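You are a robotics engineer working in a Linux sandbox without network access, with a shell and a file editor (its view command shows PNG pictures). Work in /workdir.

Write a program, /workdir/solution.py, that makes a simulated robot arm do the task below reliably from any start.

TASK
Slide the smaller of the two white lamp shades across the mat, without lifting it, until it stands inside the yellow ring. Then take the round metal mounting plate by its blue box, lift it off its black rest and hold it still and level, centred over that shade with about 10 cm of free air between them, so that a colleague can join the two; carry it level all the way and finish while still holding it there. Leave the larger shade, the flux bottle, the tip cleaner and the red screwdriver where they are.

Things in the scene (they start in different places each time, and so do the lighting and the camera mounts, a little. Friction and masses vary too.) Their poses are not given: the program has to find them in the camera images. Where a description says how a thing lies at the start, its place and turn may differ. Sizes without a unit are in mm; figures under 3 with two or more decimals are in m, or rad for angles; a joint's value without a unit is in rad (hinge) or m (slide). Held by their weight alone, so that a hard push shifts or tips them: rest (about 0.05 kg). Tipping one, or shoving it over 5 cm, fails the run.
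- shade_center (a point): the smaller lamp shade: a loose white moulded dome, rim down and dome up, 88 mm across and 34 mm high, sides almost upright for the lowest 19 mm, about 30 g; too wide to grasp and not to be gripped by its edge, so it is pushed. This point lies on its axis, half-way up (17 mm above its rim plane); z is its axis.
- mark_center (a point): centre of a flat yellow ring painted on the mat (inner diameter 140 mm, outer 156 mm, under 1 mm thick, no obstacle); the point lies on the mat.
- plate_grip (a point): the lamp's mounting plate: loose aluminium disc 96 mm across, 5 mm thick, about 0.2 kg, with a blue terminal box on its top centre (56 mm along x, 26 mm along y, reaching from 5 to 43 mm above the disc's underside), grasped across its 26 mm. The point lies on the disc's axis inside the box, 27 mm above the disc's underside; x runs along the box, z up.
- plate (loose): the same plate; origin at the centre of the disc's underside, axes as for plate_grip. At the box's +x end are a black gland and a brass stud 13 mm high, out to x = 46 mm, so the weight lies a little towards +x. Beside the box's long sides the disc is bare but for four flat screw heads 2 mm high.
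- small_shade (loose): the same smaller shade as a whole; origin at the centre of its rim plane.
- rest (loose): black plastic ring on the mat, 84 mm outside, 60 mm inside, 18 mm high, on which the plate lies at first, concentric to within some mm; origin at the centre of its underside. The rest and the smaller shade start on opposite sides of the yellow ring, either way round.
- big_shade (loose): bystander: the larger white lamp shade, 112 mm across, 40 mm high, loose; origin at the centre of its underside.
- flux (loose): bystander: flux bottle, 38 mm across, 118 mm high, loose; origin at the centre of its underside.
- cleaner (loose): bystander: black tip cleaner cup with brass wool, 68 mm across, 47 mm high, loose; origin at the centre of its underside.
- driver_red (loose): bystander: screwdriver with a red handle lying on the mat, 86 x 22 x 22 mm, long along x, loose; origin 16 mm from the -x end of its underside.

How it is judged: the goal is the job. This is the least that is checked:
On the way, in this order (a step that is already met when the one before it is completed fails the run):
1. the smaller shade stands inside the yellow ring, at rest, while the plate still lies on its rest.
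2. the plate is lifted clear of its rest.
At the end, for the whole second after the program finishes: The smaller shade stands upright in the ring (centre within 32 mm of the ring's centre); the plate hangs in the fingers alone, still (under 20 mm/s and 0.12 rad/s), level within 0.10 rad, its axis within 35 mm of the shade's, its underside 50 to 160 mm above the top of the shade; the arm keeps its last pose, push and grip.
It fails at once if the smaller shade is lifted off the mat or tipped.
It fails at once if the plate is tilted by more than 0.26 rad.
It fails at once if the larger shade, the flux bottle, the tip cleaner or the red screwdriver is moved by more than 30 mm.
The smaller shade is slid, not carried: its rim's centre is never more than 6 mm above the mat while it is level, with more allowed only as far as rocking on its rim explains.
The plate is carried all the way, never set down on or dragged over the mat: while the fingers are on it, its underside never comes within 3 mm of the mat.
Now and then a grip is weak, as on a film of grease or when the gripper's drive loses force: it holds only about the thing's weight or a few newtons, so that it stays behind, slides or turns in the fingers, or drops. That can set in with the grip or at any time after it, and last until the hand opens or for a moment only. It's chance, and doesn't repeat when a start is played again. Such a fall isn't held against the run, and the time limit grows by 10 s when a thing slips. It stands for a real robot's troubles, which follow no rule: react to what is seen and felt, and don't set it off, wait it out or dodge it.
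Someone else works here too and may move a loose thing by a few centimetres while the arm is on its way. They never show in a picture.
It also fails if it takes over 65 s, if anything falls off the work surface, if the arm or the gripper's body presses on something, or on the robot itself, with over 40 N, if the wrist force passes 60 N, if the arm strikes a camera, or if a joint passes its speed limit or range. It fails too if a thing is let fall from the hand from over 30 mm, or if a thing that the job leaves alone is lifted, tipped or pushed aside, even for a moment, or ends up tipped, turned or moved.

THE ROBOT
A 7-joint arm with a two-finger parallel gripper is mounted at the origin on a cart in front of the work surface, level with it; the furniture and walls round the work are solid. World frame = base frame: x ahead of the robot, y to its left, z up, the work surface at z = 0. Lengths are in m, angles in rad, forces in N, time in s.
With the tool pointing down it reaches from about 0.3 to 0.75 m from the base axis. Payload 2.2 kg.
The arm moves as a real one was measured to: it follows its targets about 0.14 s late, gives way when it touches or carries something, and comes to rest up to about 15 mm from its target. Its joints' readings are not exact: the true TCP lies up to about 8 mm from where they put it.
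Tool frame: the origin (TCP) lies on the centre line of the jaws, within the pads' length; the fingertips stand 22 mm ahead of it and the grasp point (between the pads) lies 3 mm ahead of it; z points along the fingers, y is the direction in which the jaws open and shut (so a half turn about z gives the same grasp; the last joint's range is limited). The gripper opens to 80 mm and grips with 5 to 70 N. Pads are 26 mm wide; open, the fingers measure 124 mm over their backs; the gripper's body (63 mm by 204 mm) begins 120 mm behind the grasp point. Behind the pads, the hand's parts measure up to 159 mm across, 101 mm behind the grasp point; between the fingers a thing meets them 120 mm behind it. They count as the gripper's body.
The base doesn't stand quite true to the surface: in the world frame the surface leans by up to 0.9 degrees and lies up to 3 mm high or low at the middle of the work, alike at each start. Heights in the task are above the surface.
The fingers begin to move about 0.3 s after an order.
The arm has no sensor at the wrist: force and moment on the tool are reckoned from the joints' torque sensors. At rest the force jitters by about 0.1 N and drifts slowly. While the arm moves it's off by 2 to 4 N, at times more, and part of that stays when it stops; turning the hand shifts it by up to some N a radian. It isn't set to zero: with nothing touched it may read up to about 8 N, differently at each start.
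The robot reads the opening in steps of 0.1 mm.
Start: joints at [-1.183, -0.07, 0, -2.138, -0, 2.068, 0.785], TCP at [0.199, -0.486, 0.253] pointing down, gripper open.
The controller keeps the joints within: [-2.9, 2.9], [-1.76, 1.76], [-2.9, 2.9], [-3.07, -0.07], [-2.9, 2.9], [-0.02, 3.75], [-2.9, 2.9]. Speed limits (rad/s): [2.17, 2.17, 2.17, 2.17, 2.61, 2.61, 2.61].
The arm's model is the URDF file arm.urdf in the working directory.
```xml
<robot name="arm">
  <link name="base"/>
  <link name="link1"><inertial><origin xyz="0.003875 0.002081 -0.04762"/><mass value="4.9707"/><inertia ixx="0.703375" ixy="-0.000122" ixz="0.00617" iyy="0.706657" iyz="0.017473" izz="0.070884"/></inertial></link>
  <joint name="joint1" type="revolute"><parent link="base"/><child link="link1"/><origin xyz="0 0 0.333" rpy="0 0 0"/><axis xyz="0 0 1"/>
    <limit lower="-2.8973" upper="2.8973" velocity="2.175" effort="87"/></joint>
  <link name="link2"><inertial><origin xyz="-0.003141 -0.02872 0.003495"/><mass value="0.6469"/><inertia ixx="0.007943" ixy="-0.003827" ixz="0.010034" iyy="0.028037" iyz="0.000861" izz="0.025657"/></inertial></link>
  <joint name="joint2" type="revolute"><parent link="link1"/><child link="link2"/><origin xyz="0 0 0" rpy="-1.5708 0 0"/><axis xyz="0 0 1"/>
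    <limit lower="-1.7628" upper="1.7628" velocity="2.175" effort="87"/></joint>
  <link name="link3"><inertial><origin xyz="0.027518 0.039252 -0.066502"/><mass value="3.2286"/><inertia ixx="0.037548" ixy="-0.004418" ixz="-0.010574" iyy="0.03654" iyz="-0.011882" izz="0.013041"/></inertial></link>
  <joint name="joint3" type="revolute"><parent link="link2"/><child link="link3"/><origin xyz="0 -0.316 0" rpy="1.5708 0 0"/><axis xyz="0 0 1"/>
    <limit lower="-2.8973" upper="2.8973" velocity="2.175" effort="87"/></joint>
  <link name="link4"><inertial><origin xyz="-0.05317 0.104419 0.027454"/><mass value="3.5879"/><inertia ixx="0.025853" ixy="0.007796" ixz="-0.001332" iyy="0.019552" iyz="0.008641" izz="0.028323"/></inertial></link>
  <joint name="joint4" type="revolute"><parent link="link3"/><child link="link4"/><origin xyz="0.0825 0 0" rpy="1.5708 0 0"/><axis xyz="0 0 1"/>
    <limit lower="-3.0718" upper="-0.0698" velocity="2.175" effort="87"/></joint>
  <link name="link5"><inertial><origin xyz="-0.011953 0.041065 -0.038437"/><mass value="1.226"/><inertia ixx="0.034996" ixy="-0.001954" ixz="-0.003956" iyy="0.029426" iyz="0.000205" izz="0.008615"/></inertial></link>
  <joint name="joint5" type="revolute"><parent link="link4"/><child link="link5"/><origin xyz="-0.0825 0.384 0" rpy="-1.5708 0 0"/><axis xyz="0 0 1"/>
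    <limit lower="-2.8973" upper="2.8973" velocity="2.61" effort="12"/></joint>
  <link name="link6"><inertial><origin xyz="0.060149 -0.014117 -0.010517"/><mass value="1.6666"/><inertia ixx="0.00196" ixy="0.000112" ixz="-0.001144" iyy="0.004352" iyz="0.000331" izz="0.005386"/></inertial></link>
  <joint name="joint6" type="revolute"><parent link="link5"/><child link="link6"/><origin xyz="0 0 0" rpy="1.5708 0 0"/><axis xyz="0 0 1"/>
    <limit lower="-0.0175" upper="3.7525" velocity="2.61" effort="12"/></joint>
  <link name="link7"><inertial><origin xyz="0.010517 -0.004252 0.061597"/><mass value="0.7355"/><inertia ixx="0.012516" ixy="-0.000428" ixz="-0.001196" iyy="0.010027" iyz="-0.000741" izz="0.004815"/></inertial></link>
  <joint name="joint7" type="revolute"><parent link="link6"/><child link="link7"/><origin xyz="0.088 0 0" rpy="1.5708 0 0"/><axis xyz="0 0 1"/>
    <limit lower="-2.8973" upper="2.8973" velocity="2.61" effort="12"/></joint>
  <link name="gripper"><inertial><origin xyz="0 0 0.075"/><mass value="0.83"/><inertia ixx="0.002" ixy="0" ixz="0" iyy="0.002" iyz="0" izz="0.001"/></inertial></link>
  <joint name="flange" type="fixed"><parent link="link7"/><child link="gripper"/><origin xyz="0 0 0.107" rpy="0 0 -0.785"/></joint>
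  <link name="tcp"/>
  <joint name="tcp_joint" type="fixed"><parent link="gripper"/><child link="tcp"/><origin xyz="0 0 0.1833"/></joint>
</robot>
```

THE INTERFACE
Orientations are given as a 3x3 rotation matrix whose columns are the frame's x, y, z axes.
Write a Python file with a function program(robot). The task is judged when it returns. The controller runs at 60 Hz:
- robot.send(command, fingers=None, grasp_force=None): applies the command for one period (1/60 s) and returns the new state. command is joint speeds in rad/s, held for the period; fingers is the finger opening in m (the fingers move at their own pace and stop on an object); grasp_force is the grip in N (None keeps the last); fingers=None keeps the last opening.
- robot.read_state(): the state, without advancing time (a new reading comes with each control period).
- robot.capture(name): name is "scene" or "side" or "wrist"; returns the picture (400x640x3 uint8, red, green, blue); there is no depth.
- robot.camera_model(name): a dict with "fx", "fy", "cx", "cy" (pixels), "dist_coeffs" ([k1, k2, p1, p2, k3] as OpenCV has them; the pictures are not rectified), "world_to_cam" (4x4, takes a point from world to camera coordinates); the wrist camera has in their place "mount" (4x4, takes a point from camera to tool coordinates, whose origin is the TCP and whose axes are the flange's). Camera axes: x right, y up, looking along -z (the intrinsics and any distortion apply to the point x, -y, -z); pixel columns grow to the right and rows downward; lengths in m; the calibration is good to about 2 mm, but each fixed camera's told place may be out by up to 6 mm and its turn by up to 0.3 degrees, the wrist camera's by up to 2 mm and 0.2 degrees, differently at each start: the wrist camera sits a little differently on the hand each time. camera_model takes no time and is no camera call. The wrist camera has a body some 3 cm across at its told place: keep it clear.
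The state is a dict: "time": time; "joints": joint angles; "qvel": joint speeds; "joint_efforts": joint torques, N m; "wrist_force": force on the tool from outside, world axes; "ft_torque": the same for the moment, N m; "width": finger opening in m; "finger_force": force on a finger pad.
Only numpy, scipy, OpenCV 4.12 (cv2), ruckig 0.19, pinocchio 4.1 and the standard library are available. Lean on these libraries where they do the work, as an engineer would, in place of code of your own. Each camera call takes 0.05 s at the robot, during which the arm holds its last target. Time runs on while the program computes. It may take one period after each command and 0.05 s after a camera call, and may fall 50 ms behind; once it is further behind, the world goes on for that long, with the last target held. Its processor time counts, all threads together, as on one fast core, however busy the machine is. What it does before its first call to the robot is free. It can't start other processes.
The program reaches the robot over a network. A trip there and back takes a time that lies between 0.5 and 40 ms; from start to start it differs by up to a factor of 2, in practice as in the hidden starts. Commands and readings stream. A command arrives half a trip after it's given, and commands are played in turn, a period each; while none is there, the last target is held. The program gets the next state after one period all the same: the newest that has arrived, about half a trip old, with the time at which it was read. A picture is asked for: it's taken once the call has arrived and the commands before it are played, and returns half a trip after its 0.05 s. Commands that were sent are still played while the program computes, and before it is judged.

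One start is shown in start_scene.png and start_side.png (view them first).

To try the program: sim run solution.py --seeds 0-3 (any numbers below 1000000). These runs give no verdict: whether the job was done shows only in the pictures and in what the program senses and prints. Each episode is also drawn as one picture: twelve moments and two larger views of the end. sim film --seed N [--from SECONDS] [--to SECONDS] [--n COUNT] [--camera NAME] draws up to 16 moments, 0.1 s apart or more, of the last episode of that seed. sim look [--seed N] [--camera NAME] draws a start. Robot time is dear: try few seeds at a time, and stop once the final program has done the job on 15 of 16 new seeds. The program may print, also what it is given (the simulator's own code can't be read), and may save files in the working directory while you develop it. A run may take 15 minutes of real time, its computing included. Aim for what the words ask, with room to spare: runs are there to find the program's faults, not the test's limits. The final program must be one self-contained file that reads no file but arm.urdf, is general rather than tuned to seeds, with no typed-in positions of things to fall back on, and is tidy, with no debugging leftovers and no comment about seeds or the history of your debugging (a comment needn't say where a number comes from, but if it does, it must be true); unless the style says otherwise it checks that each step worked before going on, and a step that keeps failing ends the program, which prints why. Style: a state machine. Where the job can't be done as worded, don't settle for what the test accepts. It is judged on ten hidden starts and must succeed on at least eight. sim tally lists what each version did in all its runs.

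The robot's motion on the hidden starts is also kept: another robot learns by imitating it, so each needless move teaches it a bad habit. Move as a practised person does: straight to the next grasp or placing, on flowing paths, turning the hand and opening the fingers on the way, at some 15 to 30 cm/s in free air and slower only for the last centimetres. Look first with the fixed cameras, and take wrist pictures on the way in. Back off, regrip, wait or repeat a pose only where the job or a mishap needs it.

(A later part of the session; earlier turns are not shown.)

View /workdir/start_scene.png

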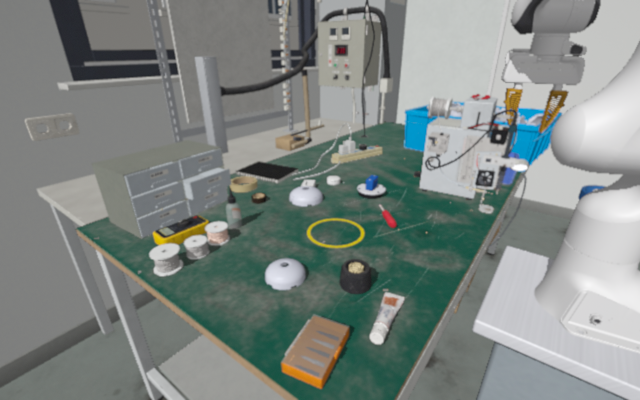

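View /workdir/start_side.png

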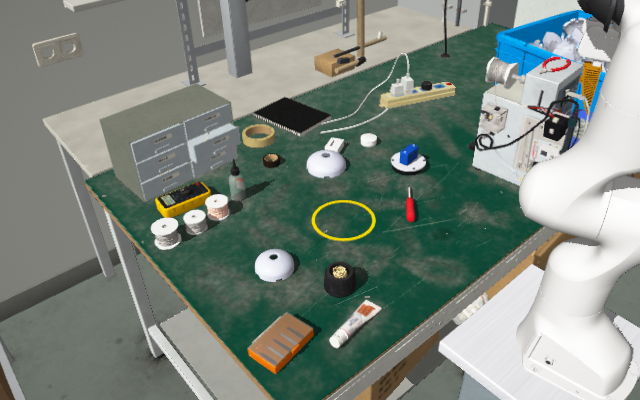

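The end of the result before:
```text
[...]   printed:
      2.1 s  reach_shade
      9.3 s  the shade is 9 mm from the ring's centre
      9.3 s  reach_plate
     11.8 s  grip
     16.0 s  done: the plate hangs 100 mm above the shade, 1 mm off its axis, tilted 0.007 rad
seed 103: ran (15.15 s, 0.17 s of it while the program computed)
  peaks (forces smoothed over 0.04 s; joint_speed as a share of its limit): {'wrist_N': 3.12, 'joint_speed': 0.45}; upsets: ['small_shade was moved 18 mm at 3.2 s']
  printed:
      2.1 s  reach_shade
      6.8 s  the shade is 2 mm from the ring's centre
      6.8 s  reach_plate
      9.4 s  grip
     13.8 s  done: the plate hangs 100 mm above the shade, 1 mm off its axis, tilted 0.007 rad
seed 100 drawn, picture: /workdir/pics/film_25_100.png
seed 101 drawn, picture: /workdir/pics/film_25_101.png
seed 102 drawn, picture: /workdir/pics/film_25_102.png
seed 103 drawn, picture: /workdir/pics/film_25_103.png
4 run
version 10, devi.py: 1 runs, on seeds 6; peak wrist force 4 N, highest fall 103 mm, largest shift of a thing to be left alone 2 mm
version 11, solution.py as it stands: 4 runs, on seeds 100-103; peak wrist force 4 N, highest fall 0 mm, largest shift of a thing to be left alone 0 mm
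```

```bash
cd /workdir; for r in 104-107 108-111 112-115; do sim run solution.py --seeds $r | grep -vE 's  (survey|leave_start|push|leave_shade|lift|carry|hold)$|printed'; sim tally | tail -1; done
```

```text
seed 104: ran (15.43 s, 0.12 s of it while the program computed)
  peaks (forces smoothed over 0.04 s; joint_speed as a share of its limit): {'wrist_N': 2.93, 'joint_speed': 0.36}
      2.1 s  reach_shade
      8.2 s  the shade is 8 mm from the ring's centre
      8.2 s  reach_plate
     10.4 s  grip
     14.1 s  done: the plate hangs 100 mm above the shade, 2 mm off its axis, tilted 0.004 rad
seed 105: ran (15.93 s, 0.17 s of it while the program computed)
  peaks (forces smoothed over 0.04 s; joint_speed as a share of its limit): {'wrist_N': 3.17, 'joint_speed': 0.36}; upsets: ['small_shade was moved 29 mm at 4.0 s']
      2.1 s  reach_shade
      8.5 s  the shade is 12 mm from the ring's centre
      8.5 s  reach_plate
     10.8 s  grip
     14.6 s  done: the plate hangs 99 mm above the shade, 1 mm off its axis, tilted 0.003 rad
seed 106: ran (16.25 s, 0.12 s of it while the program computed)
  peaks (forces smoothed over 0.04 s; joint_speed as a share of its limit): {'wrist_N': 3.0, 'joint_speed': 0.66}
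      2.2 s  reach_shade
      8.2 s  the shade is 8 mm from the ring's centre
      8.2 s  reach_plate
     10.6 s  grip
     14.9 s  done: the plate hangs 100 mm above the shade, 1 mm off its axis, tilted 0.004 rad
seed 107: ran (22.14 s, 0.26 s of it while the program computed)
  peaks (forces smoothed over 0.04 s; joint_speed as a share of its limit): {'wrist_N': 2.69, 'joint_speed': 0.31}
      2.1 s  reach_shade
      7.3 s  the shade is 2 mm from the ring's centre
      7.3 s  reach_plate
      9.6 s  grip
     13.3 s  the grip has given way
     13.3 s  put_back
     15.9 s  let_go
     16.8 s  grip
     20.8 s  done: the plate hangs 100 mm above the shade, 1 mm off its axis, tilted 0.002 rad
seed 104 drawn, picture: /workdir/pics/film_29_104.png
seed 105 drawn, picture: /workdir/pics/film_29_105.png
seed 106 drawn, picture: /workdir/pics/film_29_106.png
seed 107 drawn, picture: /workdir/pics/film_29_107.png
4 run
version 11, solution.py as it stands: 8 runs, on seeds 100-107; peak wrist force 4 N, highest fall 0 mm, largest shift of a thing to be left alone 0 mm
seed 108: ran (18.98 s, 0.11 s of it while the program computed)
  peaks (forces smoothed over 0.04 s; joint_speed as a share of its limit): {'wrist_N': 2.76, 'joint_speed': 0.52}; upsets: ['small_shade was moved 27 mm at 3.6 s']
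      2.2 s  reach_shade
      8.6 s  the shade is 1 mm from the ring's centre
      8.6 s  reach_plate
     11.1 s  grip
     12.1 s  the grip has given way
     12.1 s  put_back
     12.5 s  let_go
     13.3 s  grip
     17.7 s  done: the plate hangs 100 mm above the shade, 1 mm off its axis, tilted 0.003 rad
seed 109: ran (14.72 s, 0.17 s of it while the program computed)
  peaks (forces smoothed over 0.04 s; joint_speed as a share of its limit): {'wrist_N': 3.06, 'joint_speed': 0.51}
      2.1 s  reach_shade
      8.2 s  the shade is 16 mm from the ring's centre
      8.2 s  reach_plate
     10.0 s  grip
     13.4 s  done: the plate hangs 100 mm above the shade, 1 mm off its axis, tilted 0.002 rad
seed 110: ran (16.63 s, 0.12 s of it while the program computed)
  peaks (forces smoothed over 0.04 s; joint_speed as a share of its limit): {'wrist_N': 3.52, 'joint_speed': 0.47}
      2.2 s  reach_shade
      8.2 s  the shade is 8 mm from the ring's centre
      8.2 s  reach_plate
     10.8 s  grip
     15.3 s  done: the plate hangs 100 mm above the shade, 1 mm off its axis, tilted 0.004 rad
seed 111: ran (16.47 s, 0.17 s of it while the program computed)
  peaks (forces smoothed over 0.04 s; joint_speed as a share of its limit): {'wrist_N': 2.84, 'joint_speed': 0.49}
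      2.1 s  reach_shade
      8.3 s  the shade is 8 mm from the ring's centre
      8.3 s  reach_plate
     10.8 s  grip
     15.2 s  done: the plate hangs 100 mm above the shade, 1 mm off its axis, tilted 0.003 rad
seed 108 drawn, picture: /workdir/pics/film_33_108.png
seed 109 drawn, picture: /workdir/pics/film_33_109.png
seed 110 drawn, picture: /workdir/pics/film_33_110.png
seed 111 drawn, picture: /workdir/pics/film_33_111.png
4 run
version 11, solution.py as it stands: 12 runs, on seeds 100-111; peak wrist force 4 N, highest fall 0 mm, largest shift of a thing to be left alone 0 mm
seed 112: ran (15.17 s, 0.3 s of it while the program computed)
  peaks (forces smoothed over 0.04 s; joint_speed as a share of its limit): {'wrist_N': 2.66, 'joint_speed': 0.44}
      2.1 s  reach_shade
      6.9 s  the shade is 5 mm from the ring's centre
      6.9 s  reach_plate
      8.0 s  refind_plate
      8.9 s  reach_plate
     10.3 s  grip
     13.9 s  done: the plate hangs 99 mm above the shade, 1 mm off its axis, tilted 0.003 rad
seed 113: ran (15.22 s, 0.16 s of it while the program computed)
  peaks (forces smoothed over 0.04 s; joint_speed as a share of its limit): {'wrist_N': 3.25, 'joint_speed': 0.29}
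      2.1 s  reach_shade
      8.1 s  the shade is 2 mm from the ring's centre
      8.1 s  reach_plate
     10.2 s  grip
     13.9 s  done: the plate hangs 100 mm above the shade, 3 mm off its axis, tilted 0.006 rad
seed 114: ran (15.08 s, 0.16 s of it while the program computed)
  peaks (forces smoothed over 0.04 s; joint_speed as a share of its limit): {'wrist_N': 2.97, 'joint_speed': 0.39}
      2.2 s  reach_shade
      7.3 s  the shade is 4 mm from the ring's centre
      7.3 s  reach_plate
      9.6 s  grip
     13.8 s  done: the plate hangs 100 mm above the shade, 1 mm off its axis, tilted 0.003 rad
seed 115: ran (16.97 s, 0.17 s of it while the program computed)
  peaks (forces smoothed over 0.04 s; joint_speed as a share of its limit): {'wrist_N': 3.37, 'joint_speed': 0.35}
      2.1 s  reach_shade
      8.6 s  the shade is 7 mm from the ring's centre
      8.6 s  reach_plate
     11.3 s  grip
     15.7 s  done: the plate hangs 99 mm above the shade, 1 mm off its axis, tilted 0.001 rad
seed 112 drawn, picture: /workdir/pics/film_37_112.png
seed 113 drawn, picture: /workdir/pics/film_37_113.png
seed 114 drawn, picture: /workdir/pics/film_37_114.png
seed 115 drawn, picture: /workdir/pics/film_37_115.png
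4 run
version 11, solution.py as it stands: 16 runs, on seeds 100-115; peak wrist force 4 N, highest fall 0 mm, largest shift of a thing to be left alone 0 mm
```

```bash
cd /workdir; python3 -c "
import cv2,glob,numpy as np
im=[cv2.resize(cv2.imread(glob.glob(f'pics/film_*_{s}.png')[0])[790:1030,770:1070],None,fx=1.6,fy=1.6,interpolation=2) for s in range(100,116)]
cv2.imwrite('m.png',np.vstack([np.hstack(im[i:i+4]) for i in range(0,16,4)]))"; cp $(sim film --seed 112 --from 7.3 --to 8.7 --n 8 --camera wrist | awk '{print $2}') m2.png; grep -niE 'seed|debug|pickle|open\(' solution.py; wc -l solution.py
```

View /workdir/m.png

View /workdir/m2.png

```text
977 solution.py
```

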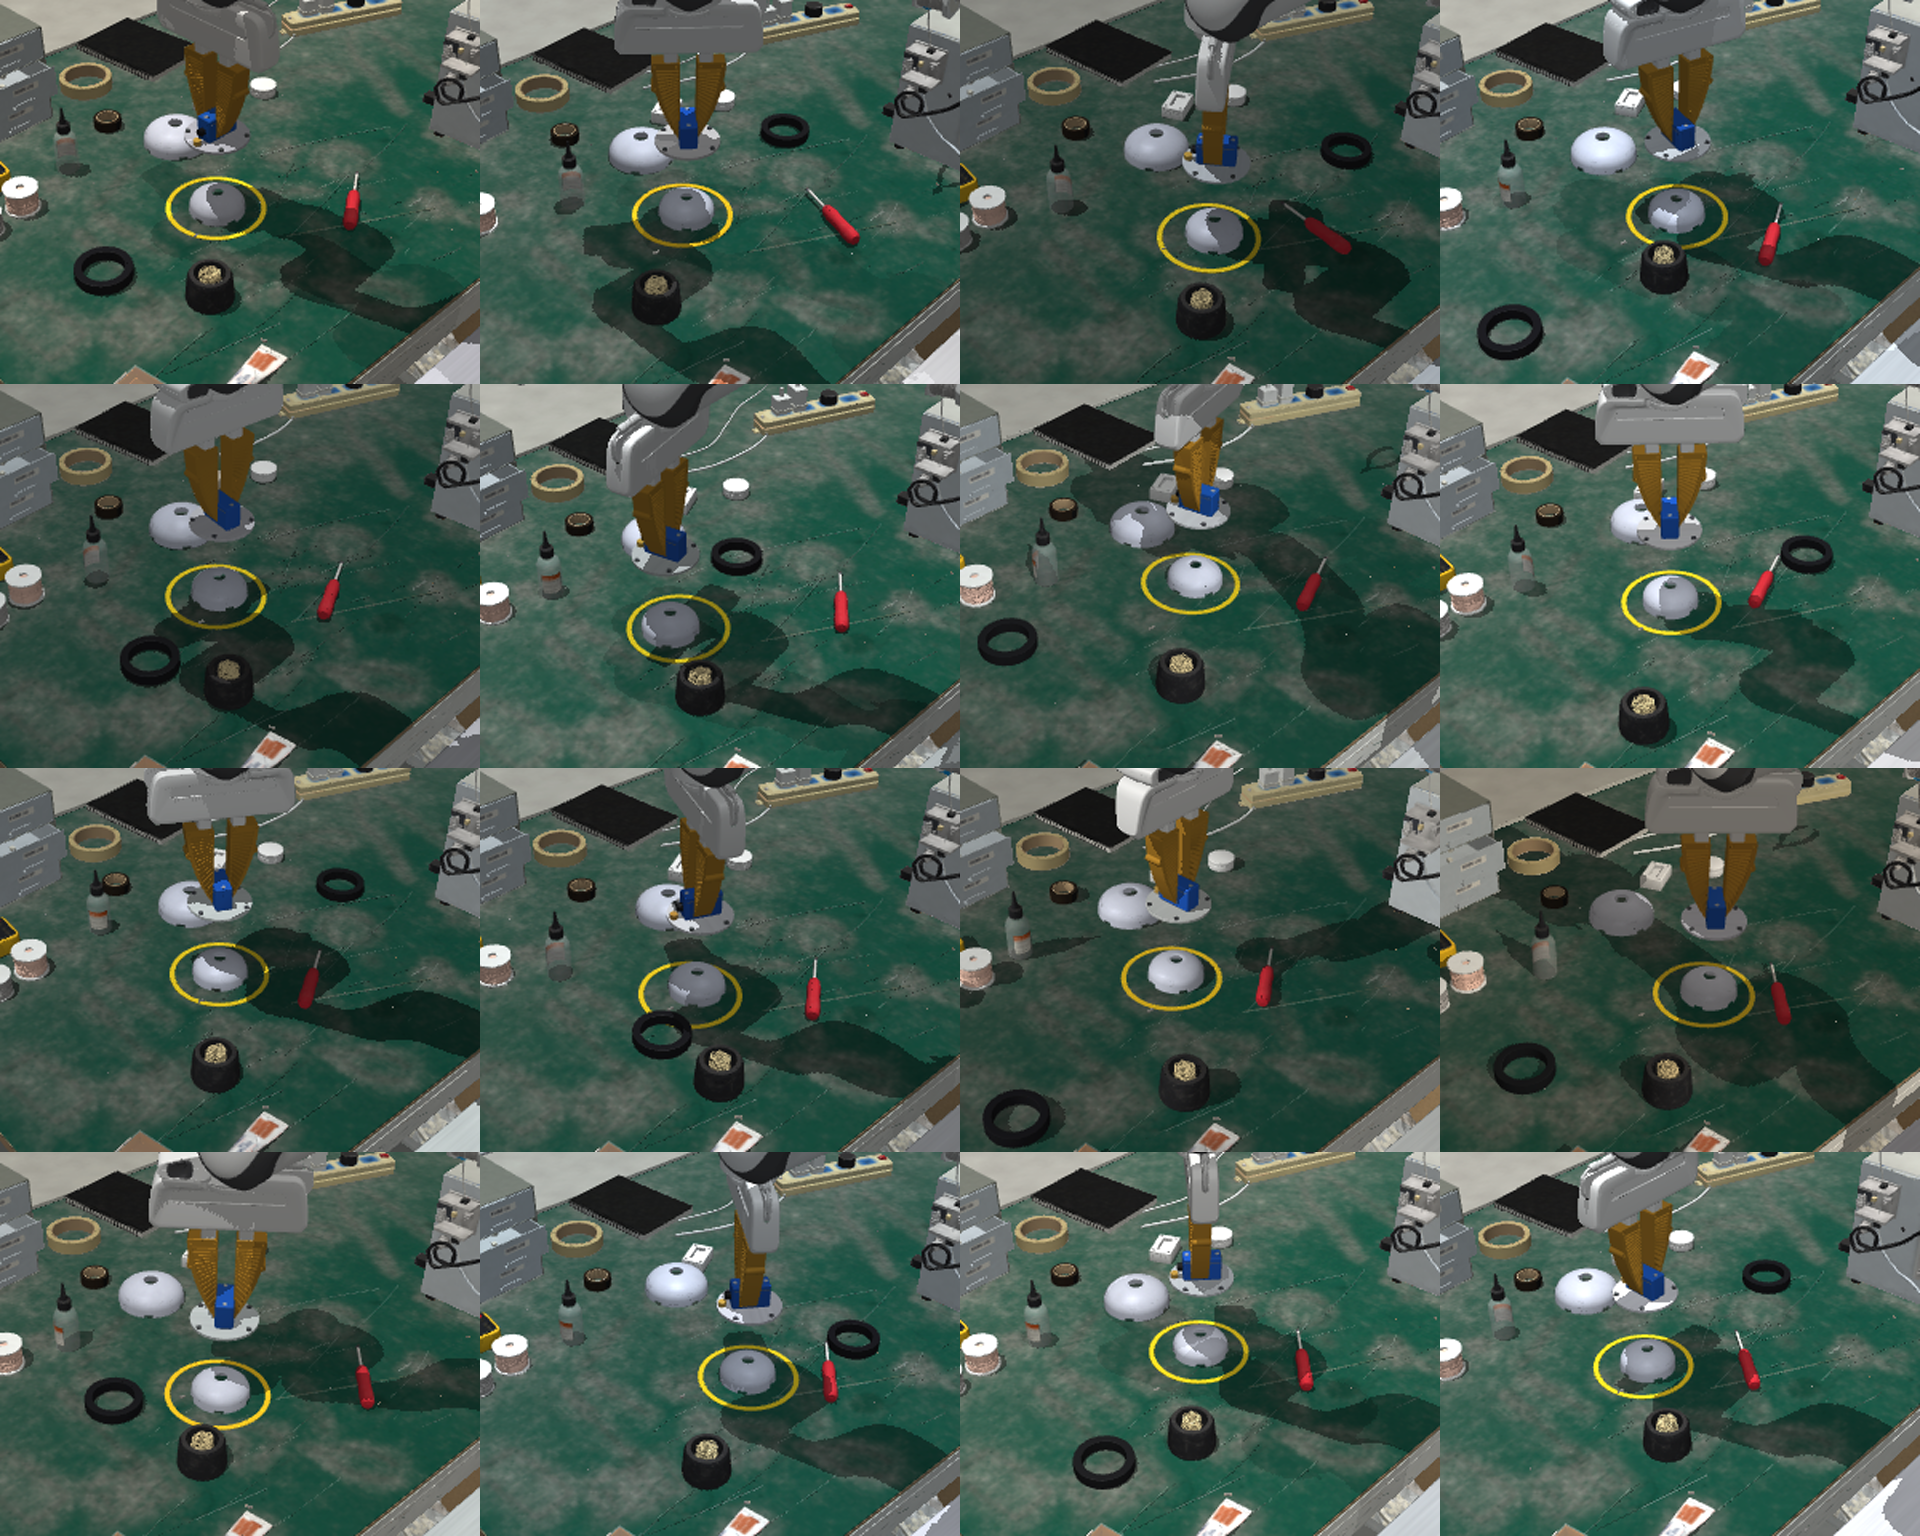

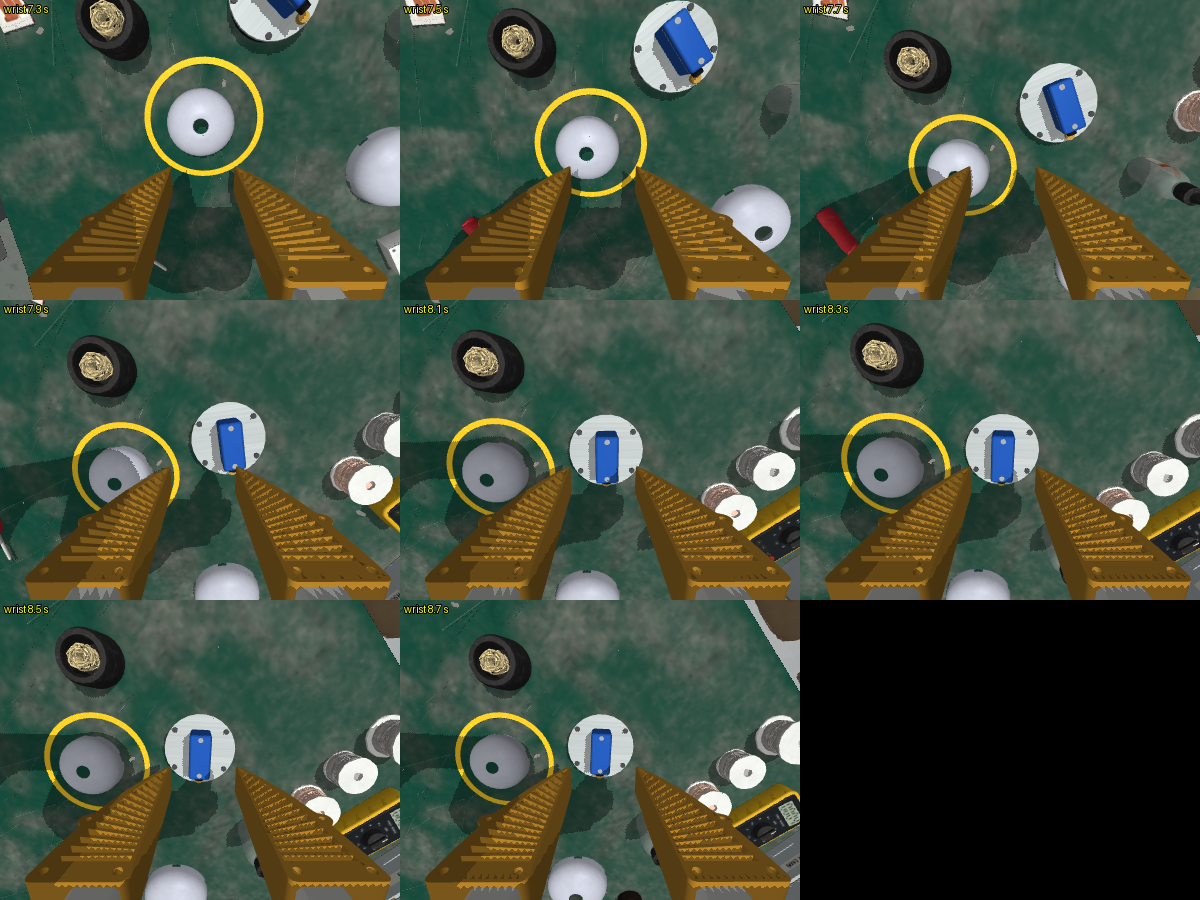

